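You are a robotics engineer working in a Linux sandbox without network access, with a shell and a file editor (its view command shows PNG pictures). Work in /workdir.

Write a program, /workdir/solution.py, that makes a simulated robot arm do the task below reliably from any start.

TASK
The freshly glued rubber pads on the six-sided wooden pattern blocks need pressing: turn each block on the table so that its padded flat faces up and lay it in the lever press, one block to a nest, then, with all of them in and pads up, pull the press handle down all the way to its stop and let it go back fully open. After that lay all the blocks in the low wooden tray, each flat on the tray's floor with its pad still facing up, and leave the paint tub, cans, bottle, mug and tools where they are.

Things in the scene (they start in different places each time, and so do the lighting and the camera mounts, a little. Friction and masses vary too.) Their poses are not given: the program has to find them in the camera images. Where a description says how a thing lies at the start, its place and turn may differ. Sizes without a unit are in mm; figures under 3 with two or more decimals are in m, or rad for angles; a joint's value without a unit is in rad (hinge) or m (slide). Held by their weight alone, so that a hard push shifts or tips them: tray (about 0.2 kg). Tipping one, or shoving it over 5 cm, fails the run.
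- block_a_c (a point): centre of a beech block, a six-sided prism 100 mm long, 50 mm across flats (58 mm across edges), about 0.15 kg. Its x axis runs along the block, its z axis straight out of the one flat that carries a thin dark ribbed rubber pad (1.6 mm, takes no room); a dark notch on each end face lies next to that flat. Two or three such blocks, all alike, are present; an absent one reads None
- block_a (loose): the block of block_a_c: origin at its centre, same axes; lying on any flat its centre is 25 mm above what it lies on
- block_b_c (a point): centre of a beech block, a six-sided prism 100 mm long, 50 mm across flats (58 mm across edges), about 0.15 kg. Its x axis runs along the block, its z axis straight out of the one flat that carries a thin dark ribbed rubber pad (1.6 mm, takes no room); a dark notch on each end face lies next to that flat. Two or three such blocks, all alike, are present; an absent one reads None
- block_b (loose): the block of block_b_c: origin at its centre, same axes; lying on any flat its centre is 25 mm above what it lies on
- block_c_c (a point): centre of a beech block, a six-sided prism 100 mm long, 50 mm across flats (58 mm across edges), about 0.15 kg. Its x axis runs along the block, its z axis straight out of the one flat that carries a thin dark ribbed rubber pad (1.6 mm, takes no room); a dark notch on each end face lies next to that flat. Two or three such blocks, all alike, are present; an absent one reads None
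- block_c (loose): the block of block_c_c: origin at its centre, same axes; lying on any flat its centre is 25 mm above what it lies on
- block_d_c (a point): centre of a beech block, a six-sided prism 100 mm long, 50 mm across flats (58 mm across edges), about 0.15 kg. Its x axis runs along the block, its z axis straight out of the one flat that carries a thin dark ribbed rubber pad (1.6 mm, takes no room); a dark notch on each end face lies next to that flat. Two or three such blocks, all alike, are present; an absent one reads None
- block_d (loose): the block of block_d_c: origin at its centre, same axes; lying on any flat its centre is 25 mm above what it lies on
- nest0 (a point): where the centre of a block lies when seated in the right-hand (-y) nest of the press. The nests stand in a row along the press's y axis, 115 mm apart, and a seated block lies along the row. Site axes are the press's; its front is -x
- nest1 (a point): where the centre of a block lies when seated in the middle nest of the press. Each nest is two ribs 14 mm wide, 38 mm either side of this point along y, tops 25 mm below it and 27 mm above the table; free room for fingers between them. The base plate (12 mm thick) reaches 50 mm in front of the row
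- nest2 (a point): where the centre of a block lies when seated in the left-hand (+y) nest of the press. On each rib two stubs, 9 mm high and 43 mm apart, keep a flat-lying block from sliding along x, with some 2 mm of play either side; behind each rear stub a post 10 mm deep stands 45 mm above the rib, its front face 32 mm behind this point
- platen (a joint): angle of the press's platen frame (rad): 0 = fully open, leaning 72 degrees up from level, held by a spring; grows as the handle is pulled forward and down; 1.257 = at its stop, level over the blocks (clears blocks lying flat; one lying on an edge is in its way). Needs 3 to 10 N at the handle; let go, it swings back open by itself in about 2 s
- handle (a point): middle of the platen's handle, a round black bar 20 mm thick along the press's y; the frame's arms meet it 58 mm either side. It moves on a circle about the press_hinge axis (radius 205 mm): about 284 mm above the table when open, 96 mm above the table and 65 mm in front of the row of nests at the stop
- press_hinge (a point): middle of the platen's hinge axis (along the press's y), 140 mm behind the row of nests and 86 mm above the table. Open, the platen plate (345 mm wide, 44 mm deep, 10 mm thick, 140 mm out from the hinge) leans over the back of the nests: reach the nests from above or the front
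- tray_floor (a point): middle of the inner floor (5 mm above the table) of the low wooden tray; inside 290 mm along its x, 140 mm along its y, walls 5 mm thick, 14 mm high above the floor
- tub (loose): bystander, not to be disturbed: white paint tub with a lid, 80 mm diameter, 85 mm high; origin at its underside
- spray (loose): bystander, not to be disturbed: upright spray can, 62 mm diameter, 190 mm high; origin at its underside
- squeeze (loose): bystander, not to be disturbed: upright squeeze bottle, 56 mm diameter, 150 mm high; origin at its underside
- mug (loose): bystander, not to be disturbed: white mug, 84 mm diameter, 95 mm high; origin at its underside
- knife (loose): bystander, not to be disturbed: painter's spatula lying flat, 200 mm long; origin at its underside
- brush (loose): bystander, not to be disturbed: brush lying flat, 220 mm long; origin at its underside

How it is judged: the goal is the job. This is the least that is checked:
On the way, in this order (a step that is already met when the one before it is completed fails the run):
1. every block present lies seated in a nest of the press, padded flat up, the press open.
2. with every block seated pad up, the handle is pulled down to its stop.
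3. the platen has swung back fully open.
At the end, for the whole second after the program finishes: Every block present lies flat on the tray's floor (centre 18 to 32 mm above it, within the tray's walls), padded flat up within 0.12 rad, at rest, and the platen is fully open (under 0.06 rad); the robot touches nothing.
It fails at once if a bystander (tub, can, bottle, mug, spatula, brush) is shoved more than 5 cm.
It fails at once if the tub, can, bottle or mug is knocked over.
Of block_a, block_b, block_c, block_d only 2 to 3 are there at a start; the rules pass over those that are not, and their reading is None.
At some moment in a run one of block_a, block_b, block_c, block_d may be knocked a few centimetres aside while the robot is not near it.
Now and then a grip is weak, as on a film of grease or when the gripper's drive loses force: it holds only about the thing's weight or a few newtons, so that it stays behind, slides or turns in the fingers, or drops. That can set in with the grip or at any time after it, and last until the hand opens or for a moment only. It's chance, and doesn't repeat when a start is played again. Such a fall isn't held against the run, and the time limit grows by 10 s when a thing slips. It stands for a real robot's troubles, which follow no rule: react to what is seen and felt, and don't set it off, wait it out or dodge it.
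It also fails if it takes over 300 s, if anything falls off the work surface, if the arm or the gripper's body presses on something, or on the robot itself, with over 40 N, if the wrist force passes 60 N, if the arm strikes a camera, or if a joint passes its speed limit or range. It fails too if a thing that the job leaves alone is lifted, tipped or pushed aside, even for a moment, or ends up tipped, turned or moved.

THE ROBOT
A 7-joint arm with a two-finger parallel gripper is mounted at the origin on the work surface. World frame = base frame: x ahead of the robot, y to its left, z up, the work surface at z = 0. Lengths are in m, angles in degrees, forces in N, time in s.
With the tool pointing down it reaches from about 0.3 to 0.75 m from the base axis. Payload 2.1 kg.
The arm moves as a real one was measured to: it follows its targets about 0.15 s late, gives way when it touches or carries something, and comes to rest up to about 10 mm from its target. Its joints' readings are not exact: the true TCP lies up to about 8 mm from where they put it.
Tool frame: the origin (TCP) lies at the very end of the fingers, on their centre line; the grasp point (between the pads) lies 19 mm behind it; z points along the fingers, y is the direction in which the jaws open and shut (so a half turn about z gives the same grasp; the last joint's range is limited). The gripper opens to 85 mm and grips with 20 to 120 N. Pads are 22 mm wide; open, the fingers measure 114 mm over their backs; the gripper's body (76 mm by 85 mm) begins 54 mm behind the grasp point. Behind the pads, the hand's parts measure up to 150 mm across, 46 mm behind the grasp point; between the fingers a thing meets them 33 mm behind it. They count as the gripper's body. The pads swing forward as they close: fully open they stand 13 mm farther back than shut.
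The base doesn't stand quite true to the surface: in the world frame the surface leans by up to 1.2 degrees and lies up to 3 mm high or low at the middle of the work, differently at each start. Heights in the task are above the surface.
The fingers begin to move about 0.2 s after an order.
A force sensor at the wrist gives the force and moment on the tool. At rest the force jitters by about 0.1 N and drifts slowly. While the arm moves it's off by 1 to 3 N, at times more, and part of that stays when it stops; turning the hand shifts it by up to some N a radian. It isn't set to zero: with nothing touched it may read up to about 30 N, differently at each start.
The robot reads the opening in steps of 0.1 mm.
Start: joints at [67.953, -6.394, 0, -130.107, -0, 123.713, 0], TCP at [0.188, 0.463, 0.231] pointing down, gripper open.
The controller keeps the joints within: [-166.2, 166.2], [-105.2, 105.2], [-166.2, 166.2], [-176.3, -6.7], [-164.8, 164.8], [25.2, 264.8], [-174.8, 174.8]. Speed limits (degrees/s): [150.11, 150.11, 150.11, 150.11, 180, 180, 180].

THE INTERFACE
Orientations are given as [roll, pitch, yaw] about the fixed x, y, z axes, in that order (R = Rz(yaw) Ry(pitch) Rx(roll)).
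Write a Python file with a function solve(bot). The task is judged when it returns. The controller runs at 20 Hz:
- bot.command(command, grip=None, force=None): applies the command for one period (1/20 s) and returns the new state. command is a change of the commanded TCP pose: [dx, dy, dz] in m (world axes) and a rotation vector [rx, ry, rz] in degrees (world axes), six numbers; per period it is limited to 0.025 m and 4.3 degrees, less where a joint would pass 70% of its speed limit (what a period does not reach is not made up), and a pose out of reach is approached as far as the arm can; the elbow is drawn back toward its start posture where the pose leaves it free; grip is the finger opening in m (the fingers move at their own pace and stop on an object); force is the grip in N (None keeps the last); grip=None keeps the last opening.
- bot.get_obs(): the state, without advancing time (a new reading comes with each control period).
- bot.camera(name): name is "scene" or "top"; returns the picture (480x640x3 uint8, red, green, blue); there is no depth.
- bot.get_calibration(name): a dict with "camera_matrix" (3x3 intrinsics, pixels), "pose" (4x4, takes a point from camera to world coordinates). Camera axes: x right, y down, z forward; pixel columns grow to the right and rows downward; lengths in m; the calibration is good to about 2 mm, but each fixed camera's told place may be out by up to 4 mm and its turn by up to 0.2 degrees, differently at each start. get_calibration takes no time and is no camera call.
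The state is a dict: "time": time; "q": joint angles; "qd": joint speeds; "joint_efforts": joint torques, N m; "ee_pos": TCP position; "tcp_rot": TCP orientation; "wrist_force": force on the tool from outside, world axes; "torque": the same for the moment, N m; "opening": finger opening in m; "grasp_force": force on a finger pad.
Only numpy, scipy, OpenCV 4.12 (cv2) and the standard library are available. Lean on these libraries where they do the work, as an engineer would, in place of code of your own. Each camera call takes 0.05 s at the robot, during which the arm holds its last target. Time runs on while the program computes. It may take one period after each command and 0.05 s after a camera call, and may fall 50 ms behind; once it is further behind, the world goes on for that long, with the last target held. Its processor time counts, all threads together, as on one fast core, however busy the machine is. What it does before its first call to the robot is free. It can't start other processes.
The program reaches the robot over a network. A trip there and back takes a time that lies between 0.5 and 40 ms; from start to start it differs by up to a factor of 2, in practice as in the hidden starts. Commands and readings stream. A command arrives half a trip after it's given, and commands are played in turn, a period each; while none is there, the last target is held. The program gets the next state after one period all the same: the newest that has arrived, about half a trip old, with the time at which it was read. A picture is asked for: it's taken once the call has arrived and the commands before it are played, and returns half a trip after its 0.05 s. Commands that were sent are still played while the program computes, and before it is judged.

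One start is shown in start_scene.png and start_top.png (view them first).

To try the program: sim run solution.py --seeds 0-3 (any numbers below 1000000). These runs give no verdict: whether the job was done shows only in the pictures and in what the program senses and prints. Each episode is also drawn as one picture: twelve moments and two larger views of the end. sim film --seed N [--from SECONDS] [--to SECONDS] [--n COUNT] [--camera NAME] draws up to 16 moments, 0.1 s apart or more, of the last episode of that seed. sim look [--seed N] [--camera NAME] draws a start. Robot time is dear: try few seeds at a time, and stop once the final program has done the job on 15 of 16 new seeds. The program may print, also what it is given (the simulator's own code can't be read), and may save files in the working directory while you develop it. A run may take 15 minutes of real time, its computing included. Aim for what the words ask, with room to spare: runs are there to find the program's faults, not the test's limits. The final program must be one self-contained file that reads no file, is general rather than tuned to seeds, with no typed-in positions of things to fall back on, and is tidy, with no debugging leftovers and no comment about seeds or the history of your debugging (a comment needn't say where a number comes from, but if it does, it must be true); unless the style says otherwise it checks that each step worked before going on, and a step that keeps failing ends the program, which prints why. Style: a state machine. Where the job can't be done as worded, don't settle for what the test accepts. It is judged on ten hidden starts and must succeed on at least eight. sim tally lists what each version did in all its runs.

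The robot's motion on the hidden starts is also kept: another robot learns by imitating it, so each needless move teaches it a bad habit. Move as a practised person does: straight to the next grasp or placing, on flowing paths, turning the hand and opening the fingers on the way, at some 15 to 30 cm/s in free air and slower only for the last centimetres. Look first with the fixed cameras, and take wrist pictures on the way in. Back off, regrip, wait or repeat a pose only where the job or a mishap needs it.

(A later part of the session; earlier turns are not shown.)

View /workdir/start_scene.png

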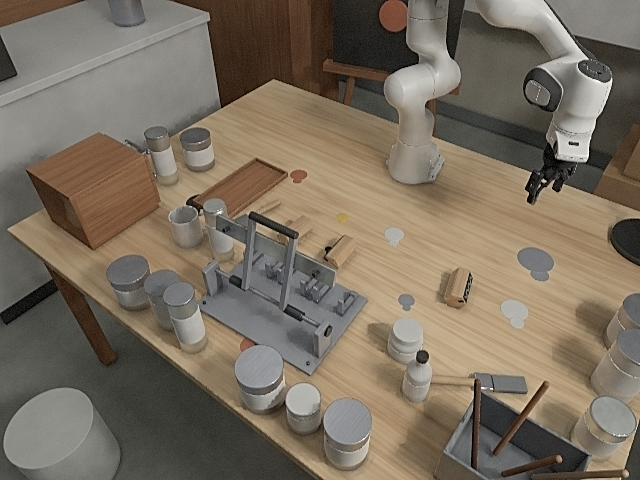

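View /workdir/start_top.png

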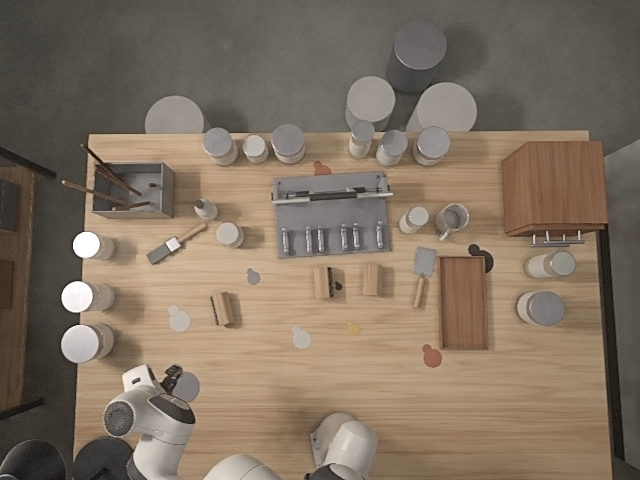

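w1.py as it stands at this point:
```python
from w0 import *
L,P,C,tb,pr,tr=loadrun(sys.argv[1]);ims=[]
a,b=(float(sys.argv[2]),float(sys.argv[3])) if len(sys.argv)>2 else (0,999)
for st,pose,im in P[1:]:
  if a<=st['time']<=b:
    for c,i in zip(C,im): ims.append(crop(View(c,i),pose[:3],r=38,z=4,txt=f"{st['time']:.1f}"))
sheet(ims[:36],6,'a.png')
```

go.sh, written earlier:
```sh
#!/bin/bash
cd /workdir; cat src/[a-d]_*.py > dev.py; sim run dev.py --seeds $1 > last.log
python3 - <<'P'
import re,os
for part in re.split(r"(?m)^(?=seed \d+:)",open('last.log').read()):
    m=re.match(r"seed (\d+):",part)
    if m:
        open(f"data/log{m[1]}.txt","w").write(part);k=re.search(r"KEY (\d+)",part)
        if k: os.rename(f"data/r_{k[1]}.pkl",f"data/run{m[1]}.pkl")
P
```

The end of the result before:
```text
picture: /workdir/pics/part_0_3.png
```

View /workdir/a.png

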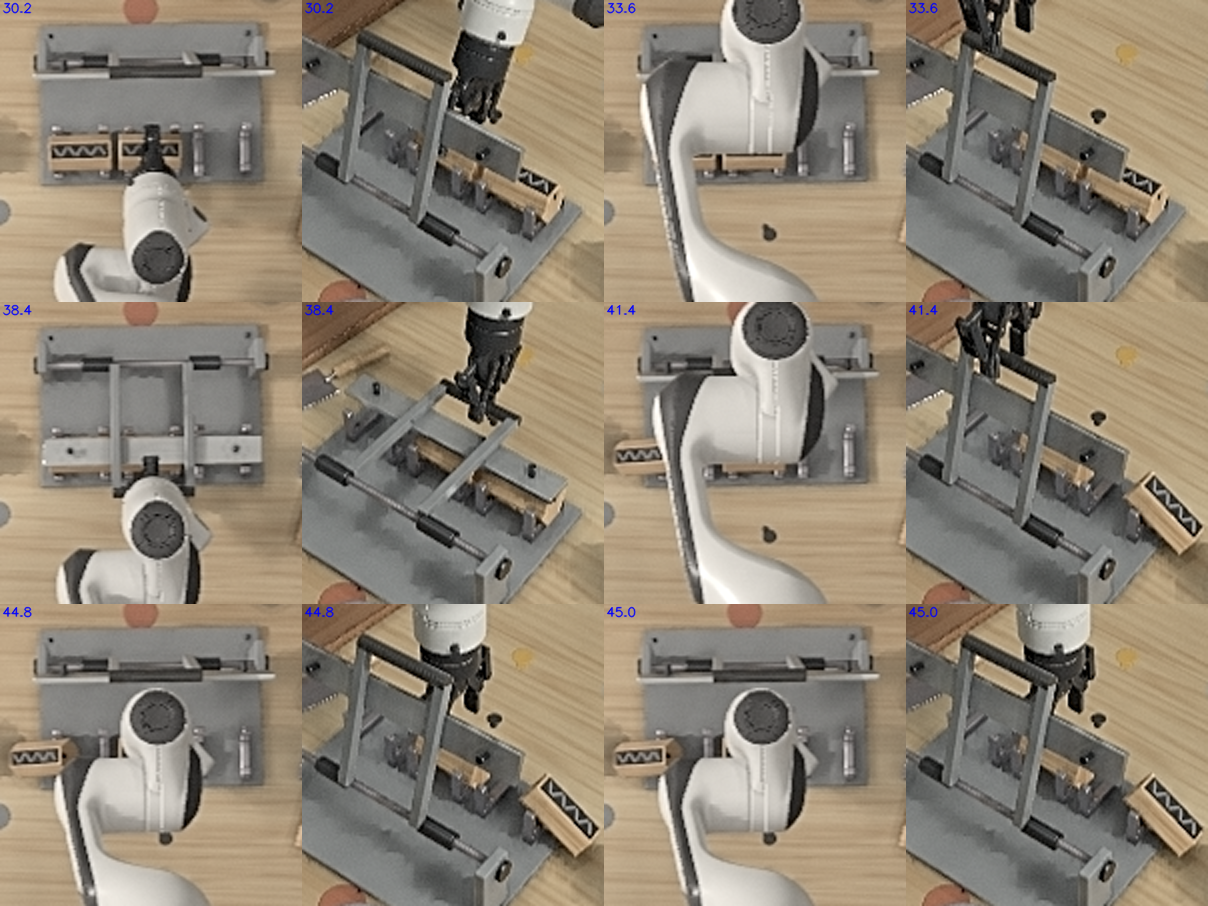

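```bash
cd /workdir; ./go.sh 5-10; for s in 5 6 7 8 9 10; do grep -E "^seed|s, [a-z_]*:|Done|Stopped|Error|Traceback|picture|   block|fail|wrist" data/log$s.txt | cut -c1-220; done
```

```text
seed 5: ran (74.02 s, 1.47 s of it while the program computed)
  peaks (forces smoothed over 0.04 s; joint_speed as a share of its limit): {'wrist_N': 22.08, 'joint_speed': 0.5}
       block [0.412 0.408 0.025] [-60.   0. -17.]
       block [0.408 0.104 0.025] [-180.    0.   -5.]
    Done: 2 blocks pressed and lying pad up in the tray.
seed 6: ran (135.2 s, 3.37 s of it while the program computed)
  peaks (forces smoothed over 0.04 s; joint_speed as a share of its limit): {'wrist_N': 23.6, 'joint_speed': 0.54}
       block [0.402 0.245 0.025] [-60.   0.  18.]
       block [0.505 0.425 0.025] [-120.    0.  -13.]
       block [0.423 0.124 0.025] [-180.    0.   12.]
    41.2 s, reach: a block is not where it was
    74.6 s, seat: the block is held too far from its middle for the fingers to pass between the ribs
    78.7 s, turn: a block is not where it was
    Done: 3 blocks pressed and lying pad up in the tray.
seed 7: ran (66.57 s, 1.36 s of it while the program computed)
  peaks (forces smoothed over 0.04 s; joint_speed as a share of its limit): {'wrist_N': 23.36, 'joint_speed': 0.51}
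       block [0.428 0.042 0.025] [60.  0.  8.]
       block [0.455 0.209 0.025] [-120.    0.   18.]
    Done: 2 blocks pressed and lying pad up in the tray.
seed 8: ran (77.48 s, 2.49 s of it while the program computed)
  peaks (forces smoothed over 0.04 s; joint_speed as a share of its limit): {'wrist_N': 23.18, 'joint_speed': 0.51}
       block [0.513 0.411 0.025] [60.  0. 16.]
       block [ 0.443 -0.138  0.025] [-60.   0.  20.]
    23.4 s, seat: a block is not where it was
    Done: 2 blocks pressed and lying pad up in the tray.
seed 9: ran (71.4 s, 1.48 s of it while the program computed)
  peaks (forces smoothed over 0.04 s; joint_speed as a share of its limit): {'wrist_N': 19.85, 'joint_speed': 0.49}
       block [0.474 0.401 0.025] [-60.   0.   9.]
       block [ 0.458 -0.023  0.025] [-120.    0.   12.]
    Done: 2 blocks pressed and lying pad up in the tray.
seed 10: ran (99.31 s, 1.48 s of it while the program computed)
  peaks (forces smoothed over 0.04 s; joint_speed as a share of its limit): {'wrist_N': 23.0, 'joint_speed': 0.49}
       block [0.403 0.442 0.025] [-180.    0.    1.]
       block [0.451 0.191 0.025] [-120.    0.   -8.]
       block [ 0.446 -0.127  0.025] [-60.   0.  -5.]
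    Done: 3 blocks pressed and lying pad up in the tray.
seed 5 drawn, picture: /workdir/pics/film_97_5.png
seed 6 drawn, picture: /workdir/pics/film_97_6.png
seed 7 drawn, picture: /workdir/pics/film_97_7.png
seed 8 drawn, picture: /workdir/pics/film_97_8.png
seed 9 drawn, picture: /workdir/pics/film_97_9.png
seed 10 drawn, picture: /workdir/pics/film_97_10.png
```

```bash
cd /workdir; grep -v -E "learn|route" data/log6.txt | sed 's/q=.*//' | cut -c1-250 | awk '/ 37\.| 38\./{p=1} /take_handle/{p=0} p'; echo; grep -v -E "learn|route" data/log8.txt | sed 's/q=.*//' | cut -c1-350 | grep -B12 -A14 "23.4 s"; python3 w1.py 6 60 85; grep -h -E "held|stop " data/log{5,6,7,8,9,10}.txt
```

View /workdir/a.png

```text

     11.72 choose 
        grip [ 0.443 -0.138  0.025] [-30.   0.  21.] 0.08 pad -30 cost 0.77
     11.72 reach 
          seated 0 0.62 press=[ -0.8 115.4  52. ] yaw 0.8
          follow 1 sight 10 0.71>0.59>0.59 d=[0. 0. 0.] k=0 press=[-156.9 -216.2   25. ]
     15.57 pick 
        before close [ 2.4  2.1 -2.4 -0.1  0.   0. ]
        closed 0.049077 55.958094047382474 [ 6.6  1.1  2.4 -0.3 -0.5 -0.2]
     17.98 seat 
        held 0.62 along -0.4 across -8.4 yaw 1.1
        lowered True [-0.8 -1.2  0.5  0.   0.1 -0.2] 0.049077
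          seated 0 0.17 press=[ -0.9 126.8  52. ] yaw 0.8
    23.4 s, seat: a block is not where it was
     23.38 recover 
          seated 1 0.58 press=[   0.6 -119.8   52. ] yaw 1.4
        found [(0.32, array([ 0.413, -0.19 ,  0.025]), array([ 0.,  0., 90.])), (0.25, array([ 0.539, -0.351,  0.025]), array([ 0.,  0., 86.])), (0.14, array([ 0.551, -0.431,  0.025]), array([ 0.,  0., 27.])), (0.11, array([0.161, 0.594, 0.025]), array([  0.,   0., -92.])), (0.66, array([0.596, 0.253, 0.053]), array([ -8., -30., -89.])), (0.45, arr
        platen 0.001
     26.57 choose 
        grip [0.596 0.253 0.053] [ 22. -30. -89.] 0.08 pad -30 cost 0.63
     26.57 reach 
          follow 0 sight 21 0.66>0.60>0.60 d=[-2.5  0.  -1.4] k=0 press=[ -3.9 174.   53.2]
          seated 1 0.61 press=[ 1.000e-01 -1.198e+02  5.200e+01] yaw 0.9
     29.47 pick 
        before close [-1.1  0.8  1.8 -0.2 -0.   0. ]
        closed 0.049742 50.616865621414036 [-1.4  0.2  2.9 -0.1 -0.2 -0.2]
     31.97 turn 
        lowered True [-2.8  5.3  2.3  1.3  0.1 -0.1] 0.049742
        held 0.60 along 3.4 across -2.5 yaw -1.6
        held 0.60 along -3.0 across 2.0 yaw -2.2
        stop True [ 1.9  3.6 -2.2  0.2  0.3  0.1] [-1.   2.7  3.7 10.5  4.6  6.1 11.9  8.6 10.  10.2  8.9 10.2 20.9] 0.018221
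        held 0.53 along 9.0 across -6.5 yaw -0.7
        held 0.47 along -0.9 across 4.4 yaw 2.2
        held 0.50 along 6.0 across -2.5 yaw -1.1
        held 0.45 along 18.0 across 2.5 yaw 1.8
    74.6 s, seat: the block is held too far from its middle for the fingers to pass between the ribs
        held 0.45 along 7.5 across 1.1 yaw 0.9
        stop True [-1.9  4.4 -1.4 -0.   0.3  0. ] [ 2.3  2.6  4.  10.3  7.8 15.9 11.4 11.7  9.3 10.   8.6 11.7 17.7 21.3] 0.018354000000000002
        held 0.63 along 5.9 across -6.0 yaw -0.9
        held 0.62 along -4.9 across 5.0 yaw 0.0
        stop True [ 2.7  4.3 -6.6  0.4  0.5  0.1] [ 1.8  6.   7.1 15.4 12.6 15.5 11.5 11.8  7.8 11.7 10.9 12.1 10.6 18.6
        held 0.60 along -6.0 across 3.1 yaw -1.1
        held 0.62 along -0.4 across -8.4 yaw 1.1
        held 0.61 along 3.5 across 1.5 yaw -2.2
        stop True [-1.3  1.7 -2.  -0.3  0.1  0.1] [ 8.6 11.4 13.7 20.  29.6 19.1 16.9 16.2 17.6 14.6 17.6 18.3] 0.018221
        held 0.62 along 2.0 across -4.6 yaw 0.3
        held 0.64 along 7.1 across -3.1 yaw -0.3
        stop True [-1.3  0.9 -0.7 -0.2 -0.3  0. ] [-5.1 -4.6 -3.1  3.6  4.6  4.5  3.7  1.6  5.3  2.3  5.4  3.8] 0.018221
        held 0.51 along 1.2 across -5.5 yaw -0.0
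        held 0.48 along 0.0 across -0.9 yaw -0.4
        held 0.52 along -1.5 across -1.9 yaw 0.0
        stop True [-3.4  0.8  0.4 -0.4  0.2  0.2] [ 8.7  9.4 10.6  7.1 15.3 23.2 19.4 18.3 16.  16.7 15.4 24.9 25.9] 0.018354000000000002
```

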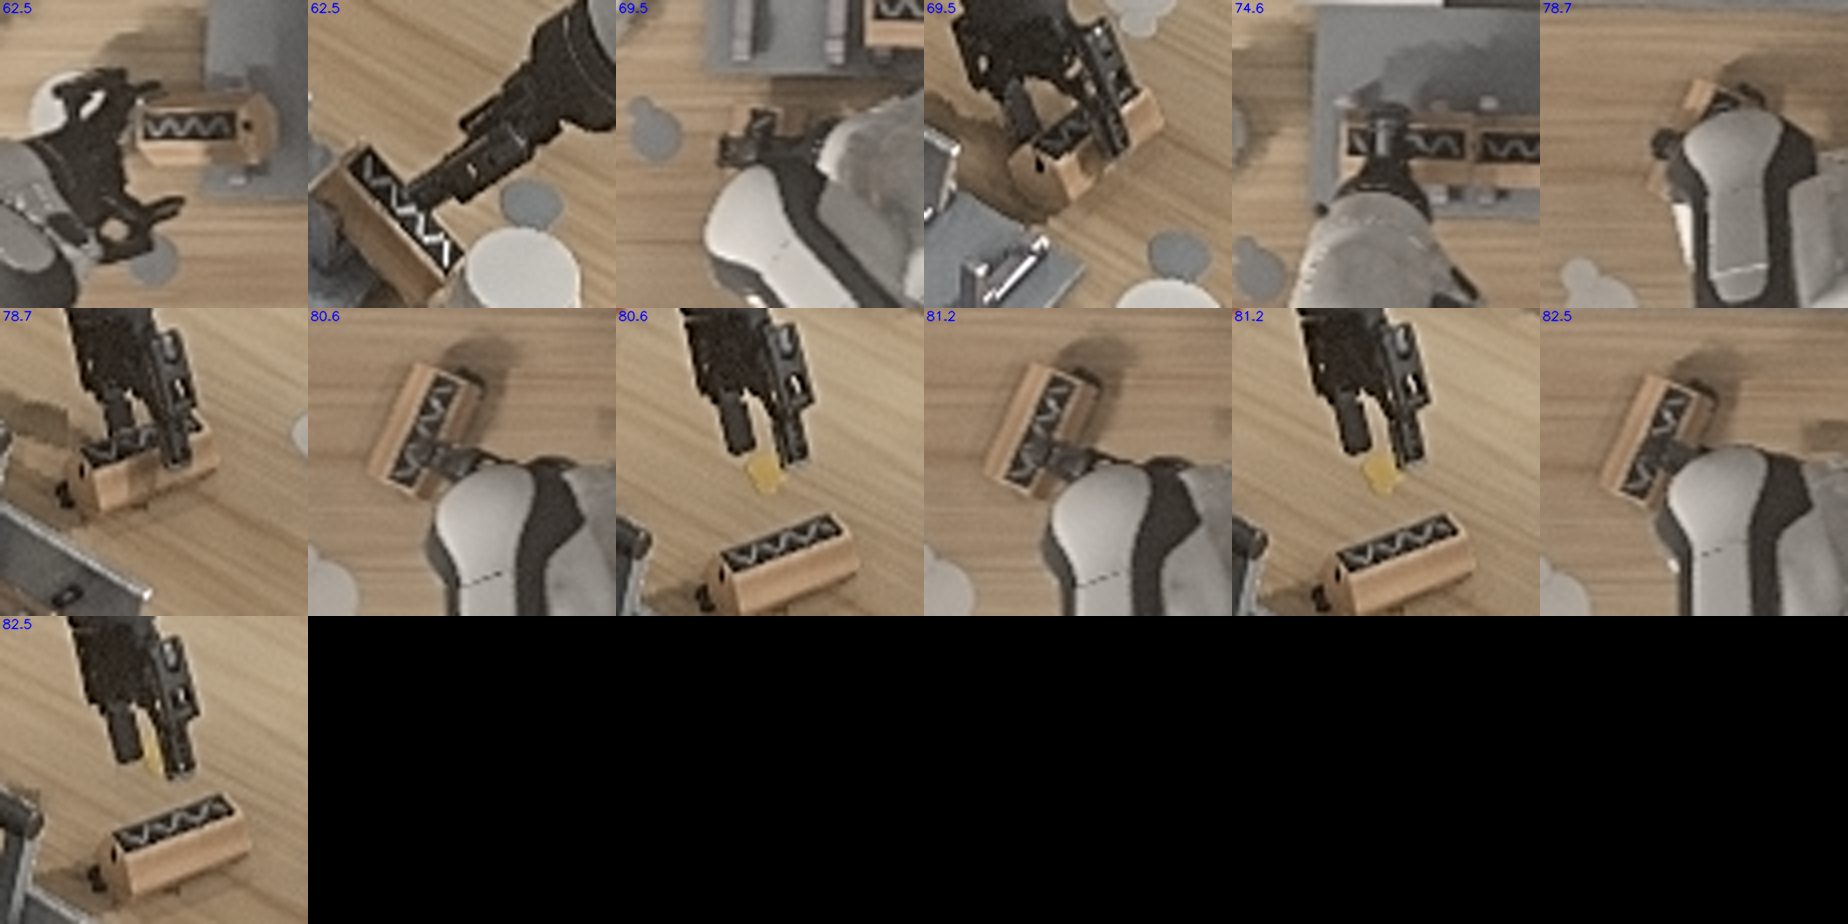

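```bash
cd /workdir; grep -v -E "route" data/log6.txt | sed 's/q=.*//' | cut -c1-200 | awk '/41.2 s/{p=1} / 85\./{p=0} /take_handle/{p=0} p'; grep -h -E "before close|closed" data/log{5,7,9,10}.txt
```

```text
    41.2 s, reach: a block is not where it was
     41.17 recover 
          learn [-0.12  0.99 -0.06] -0.5 was -1.9
          learn [-0.76 -0.06  0.64] -4.3 was -4.5
          follow 1 sight 20 0.63>0.62>0.62 d=[0.  0.  0.8] k=0 press=[-103.1  368.8   25. ]
          seated 2 0.53 press=[ 0.9 -1.6 52. ] yaw 0.8
        found [(0.3, array([0.455, 0.493, 0.025]), array([  0.,   0., -19.])), (0.27, array([ 0.568, -0.474,  0.025]), array([ 0.,  0., 15.])), (0.2, array([ 0.263, -0.366,  0.025]), array([  0.,   0.
        platen -0.003
     42.60 choose 
        grip [0.505 0.425 0.025] [-30.   0. -13.] 0.08 pad -90 cost 0.45
     42.60 reach 
          learn [-0.12  0.99 -0.06] -0.1 was -1.3
          learn [-0.76 -0.06  0.64] -3.8 was -4.4
          follow 0 sight 24 0.56>0.58>0.58 d=[ 0.  -1.5 -1.4] k=0 press=[ -1.1 171.8  52.8]
          follow 1 sight 21 0.62>0.61>0.61 d=[ 0.   0.  -0.8] k=0 press=[-103.1  368.8   25. ]
          seated 2 0.53 press=[ 0.9 -1.6 52. ] yaw 0.8
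     43.51 pick 
          learn [0. 0. 1.] -9.2 was -6.4
        before close [-3.7 -0.1 -1.1 -0.2 -0.   0.1]
        closed 0.049210000000000004 51.70095719499386 [-3.1  1.3  2.6  0.2  0.1  0.1]
     46.06 turn 
        lowered True [-1.4  3.9 -0.7  0.7  0.2  0.1] 0.049210000000000004
          follow 0 sight 19 0.58>0.58>0.58 d=[ 1.5  2.5 -1.4] k=0 press=[  0.3 174.3  52.8]
          follow 1 sight 11 0.48>0.62>0.62 d=[ 4.9 -2.4  2.2] k=0 press=[-101.9  326.6   25. ]
          seated 2 0.52 press=[ 0.9 -0.7 52. ] yaw 0.8
     49.21 choose 
        grip [0.505 0.383 0.025] [-30.   0.  11.] 0.08 pad -30 cost 0.24
     49.21 pick 
          learn [0. 0. 1.] -8.4 was -7.8
        before close [ 0.8 -2.  -1.3 -0.3  0.1 -0.2]
        closed 0.049210000000000004 51.33917198326799 [ 4.4 -3.1  3.6 -0.3 -0.4 -0.4]
     52.41 seat 
        held 0.50 along 6.0 across -2.5 yaw -1.1
          learn [ 1.   -0.01  0.  ] -6.7 was -4.2
        lowered True [-0.9  0.9  0.6 -0.1  0.1 -0. ] 0.049210000000000004
          follow 0 sight 22 0.58>0.61>0.61 d=[-1.6 -2.5  1.5] k=0 press=[ -1.2 171.8  52.8]
          seated 1 0.48 press=[ 1.00e-01 -1.13e+02  5.20e+01] yaw -0.3
          seated 2 0.47 press=[ 0.9 -0.7 52. ] yaw 0.8
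     58.98 choose 
        grip [0.603 0.226 0.053] [ 19. -32. -92.] 0.08 pad -30 cost 0.63
     58.98 reach 
          learn [-0.29  0.95 -0.14] 10.1 was 2.2
          learn [-0.75 -0.14  0.64] 14.3 was -2.2
          follow 0 sight 23 0.61>0.53>0.53 d=[ 0.6  2.5 -0.5] k=0 press=[ -0.7 174.3  52.8]
          seated 1 0.50 press=[   0.5 -113.    52. ] yaw -0.0
          seated 2 0.49 press=[ 0.9 -0.7 52. ] yaw 0.8
     62.49 pick 
        before close [-1.9  0.1  1.8 -0.3  0.  -0.1]
        closed 0.05852 49.61245354568746 [-11.2   1.9   1.9  -1.6  -0.4   0.1]
     65.09 turn 
        lowered True [-1.6  1.1  0.5  0.3  0.   0.3] 0.054264
          follow 0 sight 11 0.48>0.29>0.60 d=[-13.2  -2.8   1.5] k=0 press=[-131.5  124.7   25. ]
          seated 1 0.50 press=[   1. -113.   52.] yaw 0.4
          seated 2 0.46 press=[ 0.9 -0.7 52. ] yaw 0.8
     69.54 choose 
        grip [0.472 0.182 0.025] [30.  0. -6.] 0.08 pad -30 cost 0.02
     69.54 pick 
          learn [0. 0. 1.] -4.9 was -3.5
        before close [-4.9  0.6 -1.1 -0.1  0.3  0.4]
        closed 0.048944 54.70163041725755 [-2.9  7.5  4.6  0.4 -0.1 -0. ]
     71.08 seat 
        held 0.45 along 18.0 across 2.5 yaw 1.8
          learn [ 1.   -0.03  0.  ] -4.6 was -7.1
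    74.6 s, seat: the block is held too far from its middle for the fingers to pass between the ribs
     74.63 recover 
     74.63 turn 
        lowered True [-0.1  3.3 -0.4  0.2 -0.1  0.1] 0.048944
          follow 0 sight 16 0.48>0.38>0.38 d=[1.6 2.5 0.5] k=2 press=[-152.5  -16.1   25. ]
    78.7 s, turn: a block is not where it was
     78.74 recover 
          learn [-0.44  0.88 -0.18] 0.5 was 2.4
          learn [-0.64 -0.18  0.74] -1.5 was -1.5
          seated 1 0.48 press=[   0.6 -113.    52. ] yaw -0.3
          seated 2 0.47 press=[ 0.9 -5.2 52. ] yaw 1.2
        found [(0.75, array([0.435, 0.037, 0.025]), array([  0.,   0., -24.])), (0.39, array([ 0.528, -0.392,  0.025]), array([0., 0., 5.])), (0.35, array([ 0.273, -0.38 ,  0.025]), array([  0.,   0.,
        platen 0.001
     81.17 choose 
        grip [0.435 0.037 0.025] [ 30.   0. -24.] 0.08 pad -30 cost 0.38
     81.17 reach 
          learn [-0.44  0.88 -0.18] 0.4 was 1.3
          learn [-0.66 -0.18  0.73] -0.6 was -1.5
          follow 0 sight 23 0.75>0.73>0.73 d=[1.6 0.  0.9] k=0 press=[-164.2  -20.9   25. ]
          seated 1 0.49 press=[   0.6 -113.    52. ] yaw -0.3
          seated 2 0.47 press=[ 0.9 -5.2 52. ] yaw 1.2
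     82.47 pick 
          learn [0. 0. 1.] -4.4 was -2.7
        before close [-1.1 -1.1 -1.1 -0.1  0.  -0. ]
        closed 0.048944 54.1099991183728 [ 3.8  0.8  4.8  0.5 -0.5  0.1]
     84.52 seat 
        held 0.45 along 7.5 across 1.1 yaw 0.9
          learn [ 1.   -0.03  0.  ] -5.0 was -6.1
        lowered True [ 0.6  0.1  7.9  0.1  0.2 -0.1] 0.048944
          seated 0 0.47 press=[  0.6 115.1  52. ] yaw 1.1
          seated 1 0.51 press=[   1.2 -113.    52. ] yaw 0.1
          seated 2 0.49 press=[ 0.9 -5.2 52. ] yaw 1.2
     89.72 choose 
        before close [-1.3  1.  -1.8  0.   0.1  0.1]
        closed 0.048944 53.485897025093436 [-0.3  3.3  5.5  0.5  0.   0.1]
        before close [ 2.   1.  -2.6 -0.  -0.  -0. ]
        closed 0.049077 53.084097490645945 [ 5.3  2.3  1.2  0.2 -0.4  0. ]
        before close [-0.   2.5 -1.9  0.3  0.   0.2]
        closed 0.049077 52.370883082039654 [ 3.   3.2  1.8  0.3 -0.5  0.1]
        before close [-0.1  2.2 -2.   0.2  0.   0.1]
        closed 0.049210000000000004 51.534334538409894 [ 2.8  2.8  1.8  0.3 -0.5  0.1]
        before close [-0.4 -0.7  1.6  0.  -0.1  0.1]
        closed 0.055594000000000005 52.655321920174174 [ 1.  -0.2  3.   0.2 -0.1  0. ]
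        before close [-0.1 -0.6  1.4 -0.1 -0.1  0. ]
        closed 0.055461 53.58345687389374 [ 1.   0.   2.3  0.1 -0.1 -0.1]
        before close [-0.4  0.9 -1.9  0.   0.   0. ]
        closed 0.049077 53.9226713925018 [ 3.7 -0.3  5.6 -0.2 -0.5 -0.3]
        before close [ 0.6 -2.9 -1.7 -0.3  0.1 -0.2]
        closed 0.049210000000000004 51.45569753462041 [ 3.6 -3.1  2.7 -0.1 -0.4 -0.5]
        before close [ 1.3  0.2 -2.6 -0.  -0.  -0. ]
        closed 0.049210000000000004 54.34527205146878 [ 4.3  2.5  3.2  0.3 -0.6  0.1]
        before close [ 0.2  0.1  1.6 -0.  -0.   0. ]
        closed 0.055461 53.02729815244675 [ 1.   0.3  2.6  0.1  0.  -0. ]
        before close [-0.4 -0.3  1.5 -0.1  0.  -0. ]
        closed 0.055461 52.88267970085144 [ 0.5  0.2  2.6  0.1  0.  -0. ]
        before close [-0.6  0.6 -2.   0.2  0.2  0. ]
        closed 0.048944 55.54252498783171 [ 2.8  0.   3.9 -0.1 -0.1  0.1]
        before close [ 2.   1.7 -2.4 -0.  -0.   0. ]
        closed 0.049210000000000004 52.393485736101866 [ 6.2  1.4  2.2 -0.2 -0.6 -0. ]
        before close [ 0.1 -3.  -2.  -0.2  0.  -0.2]
        closed 0.049077 51.9800852809567 [ 2.9 -3.3  1.7 -0.2 -0.5 -0.2]
        before close [-0.4  0.1  1.6 -0.  -0.   0. ]
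        closed 0.055461 52.970287799835205 [ 1.1 -0.   2.9  0.2 -0.  -0. ]
        before close [ 0.3 -0.1  1.5 -0.1  0.1 -0.2]
        closed 0.055461 52.993494272232056 [ 0.7  0.2  2.3 -0.   0.  -0. ]
        before close [ 0.4  0.1  1.9  0.1 -0.1 -0.1]
        closed 0.055328 52.99575850367546 [ 1.2 -0.5  2.9  0.2 -0.  -0.1]
        before close [-3.6  1.8 -1.8  0.2  0.3 -0.1]
        closed 0.048944 54.33757103048265 [-2.4  2.1  5.5  0.2  0.  -0. ]
        before close [ 1.  -1.8 -1.7 -0.3  0.1 -0.2]
        closed 0.049077 53.31087472848594 [ 4.  -1.7  2.7 -0.1 -0.2 -0.4]
        before close [ 1.1 -2.  -1.6 -0.3  0.1 -0.2]
        closed 0.049077 52.720410239417106 [ 4.3 -2.3  2.8 -0.2 -0.3 -0.4]
        before close [-0.   1.2 -1.8  0.1  0.1  0.1]
        closed 0.049210000000000004 53.51600182301581 [ 4.   1.4  3.3  0.  -0.4  0.1]
        before close [-0.7 -0.8 -1.7 -0.3  0.2 -0.1]
        closed 0.049077 53.00779287703335 [ 1.4 -0.9  1.9  0.  -0.1 -0.3]
        before close [-0.6  0.9 -1.9  0.1 -0.1  0. ]
        closed 0.049077 53.115616170689464 [ 2.3  0.4  2.9  0.  -0.6 -0. ]
        before close [-0.5  0.1  1.6 -0.   0.  -0. ]
        closed 0.055594000000000005 52.37624913454056 [-0.9  0.3  2.4 -0.2  0.  -0. ]
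        before close [-0.2 -0.3  1.1 -0.2 -0.   0.1]
        closed 0.055594000000000005 52.8358268737793 [-1.5 -0.2  1.8 -0.3 -0.1  0.1]
        before close [-0.3 -0.2  1.4 -0.1  0.  -0. ]
        closed 0.055594000000000005 52.86333963274956 [ 0.   0.   2.2 -0.   0.   0. ]
```

```bash
cd /workdir; cat w0.py; cat > r1.py <<'E'
from w0 import *
import re
rows=[]
for s in map(str,range(2,11)):
  L,P,C,tb,pr,tr=loadrun(s);log=open(f'data/log{s}.txt').read()
  tp=float(re.findall(r'([\d.]+) pull q',log)[-1])
  k=max(i for i,p in enumerate(P) if p[0]['time']<tp)
  row=[]
  for st,pose,im in P[k:k+2]:
    for c,i in zip(C,im):
      u,v=np.round(c.project(pr[:3]+[0,0,.052])).astype(int)
      row.append(cv2.resize(i[v-35:v+35,u-60:u+60],None,fx=3,fy=3,interpolation=cv2.INTER_CUBIC))
  rows.append(np.hstack(row))
cv2.imwrite('a.png',np.vstack(rows)[...,::-1])
E
python3 r1.py; cat data/log{2,3,4,5,6,7,8,9,10}.txt | grep learn | awk '{printf "%.0f\n", $(NF-2)-$NF}' | sort -n | uniq -c | tr '\n' ' '
```

View /workdir/a.png

```text
from u import *
import sys
exec(''.join(open(f'src/{n}.py').read() for n in('a_head','b_vision','c_arm','d_job')))
def loadrun(s):
    L,P,C,tb,pr,tr,cal=pickle.load(open(f'data/run{s}.pkl','rb'));P=[(a,b,[cv2.imdecode(i,1) if i.ndim<3 else i for i in c]) for a,b,c in P];return L,P,[Camera(*c) for c in C],tb,pr,tr
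def dump(L,a,b,st=1):
    for r in L[(L[:,0]>=a)&(L[:,0]<=b)][::st]:
        k=np.array([1e3]*3+[57.3]*3)
        print(f"{r[0]:.2f}",(r[13:19]*k).round(0),'miss',((r[7:13]-r[13:19])*k).round(1),'trim',(r[19:22]*1e3).round(),'F',r[25:28].round(1),f"{r[28]*1e3:.1f} {r[29]:.0f}",r[30:].round())
      1 -13       1 -9       2 -8       3 -7       5 -6       7 -5      10 -4      13 -3      23 -2      32 -1      11 -0      23 0      15 1      21 2      21 3       4 4       1 5       1 8       1 14       1 16
```

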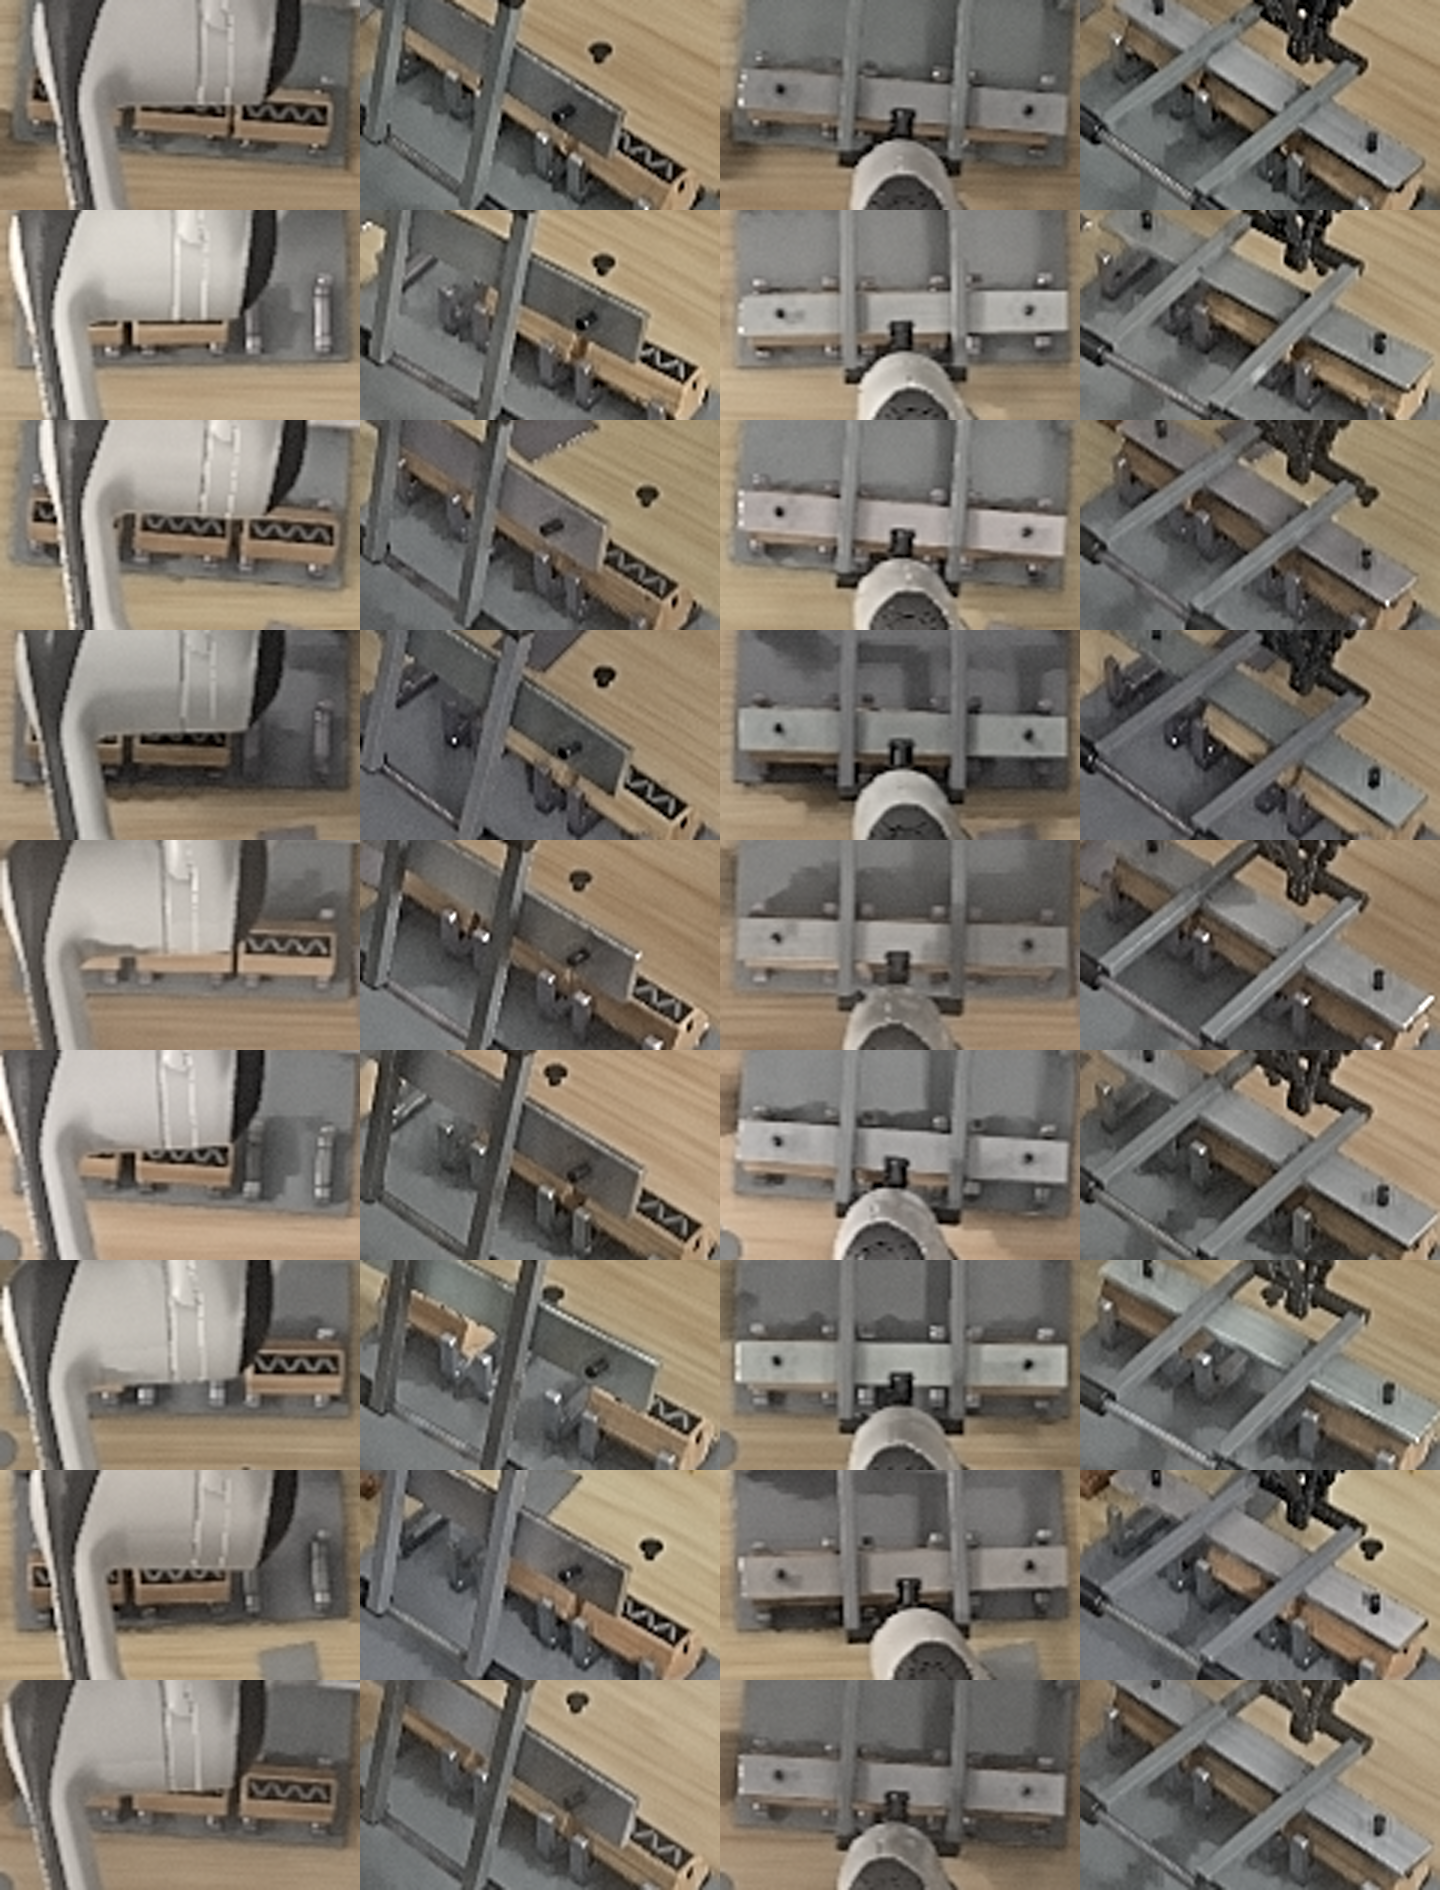

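```bash
cd /workdir; cat > r2.py <<'E'
from w0 import *
SK=np.concatenate([(np.linspace(CORNERS[k],CORNERS[k-1],8,endpoint=False)[:,None]+span(.048,.003)[:,None]*ALONG).reshape(-1,3) for k in range(6)])
def change(a,b,pose,thr):
    m=np.zeros(a.clear.shape,np.uint8);cv2.fillConvexPoly(m,cv2.convexHull(np.round(a.camera.project(to_world(pose,BLOCK_CORNERS))).astype(np.int32)),1)
    m=cv2.erode(m*(a.clear*b.clear).astype(np.uint8),np.ones((3,3)))>0
    d=np.abs(a.warmth-b.warmth)
    return [(d[m]>t).sum() for t in thr],m.sum()
for s in sys.argv[1:]:
  L,P,C,tb,pr,tr=loadrun(s);ref={};print('seed',s)
  nests=to_world(pr, grid([0], span(NEST_PITCH, NEST_PITCH), [NEST_HEIGHT]));out=[[],[],[]]
  for st,pose,im in P:
    if len(im)<2: continue
    V=[View(c,i) for c,i in zip(C,im)]
    for v in V:
      links = [(*to_local(tb, rod[:2]), rod[2]) for rod in arm_rods(np.radians(st['q']))]
      draw_rods(v.clear, v.camera, links + placed_rods(pose, gripper_rods(st['opening']) + WRIST_RODS), 0, 0.003)
    if st['opening']<.03: continue
    for n,p in enumerate(nests):
      g=pose_at(p,pr[5]+np.pi/2);vis=V[0].at(V[0].clear,to_world(g,PAD_SIDES.points)).mean()
      f,sc=fit_pad_up(V[0],g,.009,.0075)
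      if n in ref:
        c,m=change(V[1],ref[n][0],ref[n][1],(.1,.15,.2));out[n].append(f"{st['time']:.0f}s[{'%.2f'%sc if vis>.2 else 'hid'} {'%.0f'%((f-ref[n][1])[1]*1e3) if vis>.2 else ''}] {c[0]},{c[1]},{c[2]}/{m}")
      if vis>.2:
        if sc>.4: ref[n]=V[1],f
        else: ref.pop(n,0)
  for n in range(3): print('  ',n,' | '.join(out[n]))
E
python3 r2.py 1 2 3 4 5 6 7 8 9 10; grep -h -B3 -A2 -E "learn" data/log{2,3,4,5,7,8,9,10}.txt | awk '/learn/{d=$(NF-2)-$NF; if(d>6||d<-6)print}'
```

```text
seed 1
   0 
   1 32s[hid ] 0,0,0/351 | 39s[hid ] 0,0,0/351 | 42s[hid ] 0,0,0/327 | 48s[0.03 -0] 307,291,269/351
   2 20s[0.59 0] 4,0,0/463 | 27s[0.57 0] 0,0,0/755 | 32s[hid ] 0,0,0/759 | 39s[hid ] 0,0,0/759 | 42s[0.57 0] 0,0,0/759 | 48s[0.53 14] 118,76,52/746 | 53s[0.53 0] 0,0,0/752 | 56s[hid ] 0,0,0/511 | 64s[0.02 -16] 588,536,480/752
seed 2
   0 62s[0.61 7] 0,0,0/275 | 69s[0.66 -1] 0,0,0/590 | 73s[0.65 0] 0,0,0/355 | 79s[0.63 -0] 0,0,0/381 | 82s[hid ] 0,0,0/457 | 88s[0.04 5] 164,125,84/593
   1 34s[0.58 -1] 0,0,0/289 | 40s[0.59 0] 0,0,0/644 | 47s[0.59 0] 0,0,0/644 | 56s[0.55 0] 0,0,0/644 | 62s[hid ] 0,0,0/652 | 69s[hid ] 0,0,0/652 | 73s[hid ] 0,0,0/497 | 79s[0.09 -9] 190,152,108/652
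   2 23s[0.65 0] 0,0,0/352 | 31s[0.64 0] 0,0,0/724 | 34s[0.62 0] 0,0,0/723 | 40s[0.62 -0] 0,0,0/729 | 47s[0.62 0] 0,0,0/724 | 56s[0.62 0] 0,0,0/729 | 62s[hid ] 0,0,0/729 | 69s[hid ] 0,0,0/729 | 73s[0.63 -1] 0,0,0/729 | 79s[0.65 1] 0,0,0/736 | 82s[0.63 0] 0,0,0/724 | 88s[0.65 0] 0,0,0/724 | 92s[hid ] 0,0,0/546 | 99s[0.05 -7] 489,447,398/724
seed 3
   0 
   1 34s[hid ] 0,0,0/319 | 41s[hid ] 9,0,0/319 | 45s[hid ] 9,0,0/278 | 45s[hid ] 10,0,0/279 | 46s[hid ] 9,0,0/278 | 47s[hid ] 9,0,0/278 | 53s[0.03 -7] 238,205,158/319
   2 22s[0.59 0] 0,0,0/361 | 30s[0.53 0] 0,0,0/734 | 34s[hid ] 0,0,0/738 | 41s[hid ] 326,260,167/738 | 45s[0.19 -6] 325,257,159/738
seed 4
   0 52s[0.57 1] 0,0,0/283 | 60s[0.58 0] 0,0,0/578 | 63s[0.61 0] 0,0,0/327 | 69s[0.58 -0] 0,0,0/332 | 72s[hid ] 0,0,0/451 | 78s[0.03 2] 146,108,71/548
   1 34s[0.58 1] 0,0,0/291 | 39s[0.59 0] 0,0,0/607 | 49s[0.55 0] 0,0,0/607 | 52s[hid ] 0,0,0/607 | 60s[hid ] 0,0,0/607 | 63s[hid ] 0,0,0/473 | 69s[-0.01 -1] 162,122,60/607
   2 22s[0.61 0] 0,0,0/332 | 30s[0.60 0] 0,0,0/673 | 34s[0.60 0] 0,0,0/689 | 39s[0.60 0] 0,0,0/673 | 49s[0.60 0] 0,0,0/673 | 52s[hid ] 0,0,0/673 | 60s[hid ] 0,0,0/673 | 63s[0.62 -1] 0,0,0/673 | 69s[0.62 1] 0,0,0/672 | 72s[0.61 0] 0,0,0/673 | 78s[0.61 0] 0,0,0/673 | 82s[hid ] 0,0,0/516 | 88s[0.04 -4] 481,435,390/673
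seed 5
   0 
   1 43s[hid ] 0,0,0/311 | 50s[hid ] 0,0,0/311 | 54s[0.65 0] 0,0,0/220 | 61s[0.64 1] 0,0,0/532 | 64s[hid ] 22,0,0/512 | 70s[0.04 8] 214,179,128/676
   2 16s[0.58 -0] 0,0,0/394 | 21s[0.57 0] 0,0,0/709 | 28s[0.57 0] 0,0,0/709 | 37s[0.57 0] 0,0,0/709 | 43s[hid ] 0,0,0/738 | 50s[hid ] 0,0,0/738 | 54s[hid ] 0,0,0/521 | 61s[0.00 -7] 482,434,398/738
seed 6
   0 62s[0.50 -0] 0,0,0/292 | 70s[0.50 1] 0,0,0/614 | 79s[0.49 -1] 0,0,0/604 | 81s[0.48 1] 0,0,0/620 | 81s[0.49 0] 0,0,0/610 | 82s[0.49 0] 0,0,0/610 | 90s[0.51 0] 0,0,0/610 | 93s[0.48 -1] 0,0,0/615 | 101s[0.49 1] 0,0,0/620 | 104s[0.50 -1] 0,0,0/437 | 111s[0.52 1] 0,0,0/421 | 114s[hid ] 0,0,0/464 | 120s[0.01 -7] 235,181,123/610
   1 41s[0.53 1] 0,0,0/334 | 41s[0.53 0] 0,0,0/677 | 43s[0.53 0] 0,0,0/677 | 44s[0.52 0] 0,0,0/677 | 49s[0.52 1] 0,0,0/677 | 59s[0.47 0] 0,0,0/688 | 62s[0.48 0] 0,0,0/688 | 70s[0.46 0] 0,0,0/689 | 79s[0.48 -5] 0,0,0/688 | 81s[0.47 0] 0,0,0/656 | 81s[0.47 0] 0,0,0/656 | 82s[0.47 0] 0,0,0/656 | 90s[0.49 1] 0,0,0/656 | 93s[hid ] 0,0,0/649 | 101s[hid ] 0,0,0/649 | 104s[hid ] 0,0,0/465 | 111s[0.04 -7] 198,159,118/649
   2 16s[0.49 0] 0,0,0/371 | 21s[0.50 0] 0,0,0/724 | 28s[0.49 0] 0,0,0/727 | 37s[0.47 0] 0,0,0/735 | 41s[0.11 10] 283,197,141/719 | 93s[hid ] 11,1,0/451 | 101s[hid ] 10,1,0/451 | 104s[0.50 0] 11,1,0/451 | 111s[0.52 0] 0,0,0/707 | 114s[0.51 0] 0,0,0/724 | 120s[0.52 0] 0,0,0/723 | 124s[hid ] 0,0,0/491 | 131s[0.01 -10] 462,411,357/723
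seed 7
   0 
   1 35s[hid ] 8,0,0/450 | 43s[hid ] 7,0,0/450 | 46s[hid ] 6,0,0/360 | 52s[0.04 -6] 161,129,100/450
   2 22s[0.59 0] 0,0,0/420 | 29s[0.57 1] 0,0,0/799 | 35s[hid ] 0,0,0/809 | 43s[hid ] 0,0,0/809 | 46s[0.57 -0] 0,0,0/809 | 52s[0.60 -0] 0,0,0/804 | 56s[hid ] 0,0,0/549 | 63s[0.03 -12] 496,451,396/795
seed 8
   0 25s[0.58 0] 0,0,0/329 | 27s[0.60 -0] 0,0,0/644 | 29s[0.60 0] 0,0,0/644 | 36s[0.63 -1] 0,0,0/653 | 43s[0.62 0] 0,0,0/662 | 47s[0.55 2] 0,0,0/662 | 54s[0.59 -2] 0,0,0/633 | 58s[0.61 1] 0,0,0/663 | 65s[0.63 -1] 0,0,0/645 | 68s[hid ] 0,0,0/518 | 74s[0.00 5] 343,297,251/662
   1 
   2 16s[0.62 0] 0,0,0/415 | 23s[0.18 10] 381,309,234/771 | 47s[hid ] 0,0,0/403 | 54s[hid ] 0,0,0/403 | 58s[hid ] 0,0,0/332 | 65s[0.04 -6] 332,297,266/403
seed 9
   0 
   1 33s[hid ] 0,0,0/291 | 41s[hid ] 0,0,0/291 | 44s[hid ] 0,0,0/239 | 50s[0.06 -3] 159,141,115/291
   2 16s[0.57 -1] 0,0,0/391 | 21s[0.59 1] 0,0,0/694 | 30s[0.54 0] 0,0,0/722 | 33s[hid ] 0,0,0/704 | 41s[hid ] 0,0,0/704 | 44s[0.57 -1] 0,0,0/704 | 50s[0.60 1] 0,0,0/736 | 54s[hid ] 0,0,0/527 | 60s[0.06 -7] 526,481,448/722
seed 10
   0 58s[0.52 1] 0,0,0/330 | 65s[0.52 1] 0,0,0/609 | 69s[0.53 -1] 0,0,0/423 | 75s[0.53 0] 0,0,0/422 | 78s[hid ] 0,0,0/481 | 84s[0.01 -4] 213,172,132/603
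   1 47s[0.50 1] 0,0,0/384 | 54s[0.46 1] 0,0,0/682 | 58s[hid ] 0,0,0/691 | 65s[hid ] 0,0,0/691 | 69s[hid ] 0,0,0/507 | 75s[-0.01 -8] 197,153,95/691
   2 28s[0.50 0] 0,0,0/391 | 29s[0.51 0] 0,0,0/744 | 34s[0.50 0] 0,0,0/744 | 43s[0.46 0] 0,0,0/744 | 47s[0.46 1] 0,0,0/756 | 54s[0.46 0] 0,0,0/744 | 58s[hid ] 0,0,0/744 | 65s[hid ] 0,0,0/744 | 69s[0.46 -1] 0,0,0/744 | 75s[0.50 1] 0,0,0/737 | 78s[0.49 1] 0,0,0/744 | 84s[0.50 -1] 0,0,0/752 | 88s[hid ] 0,0,0/514 | 95s[0.02 -12] 482,428,375/744
          learn [-0.6  -0.23  0.77] -7.8 was 0.7
          learn [-0.63 -0.22  0.75] -5.4 was 1.8
          learn [-0.73 -0.19  0.66] 16.8 was 2.3
          learn [-0.63 -0.21  0.75] -3.2 was 4.1
          learn [-0.73 -0.09  0.68] -6.3 was 0.0
          learn [1.   0.02 0.  ] -3.5 was 4.9
          learn [-0.59 -0.23  0.77] -8.4 was -1.4
          learn [-0.64 -0.22  0.74] -6.8 was 2.3
```

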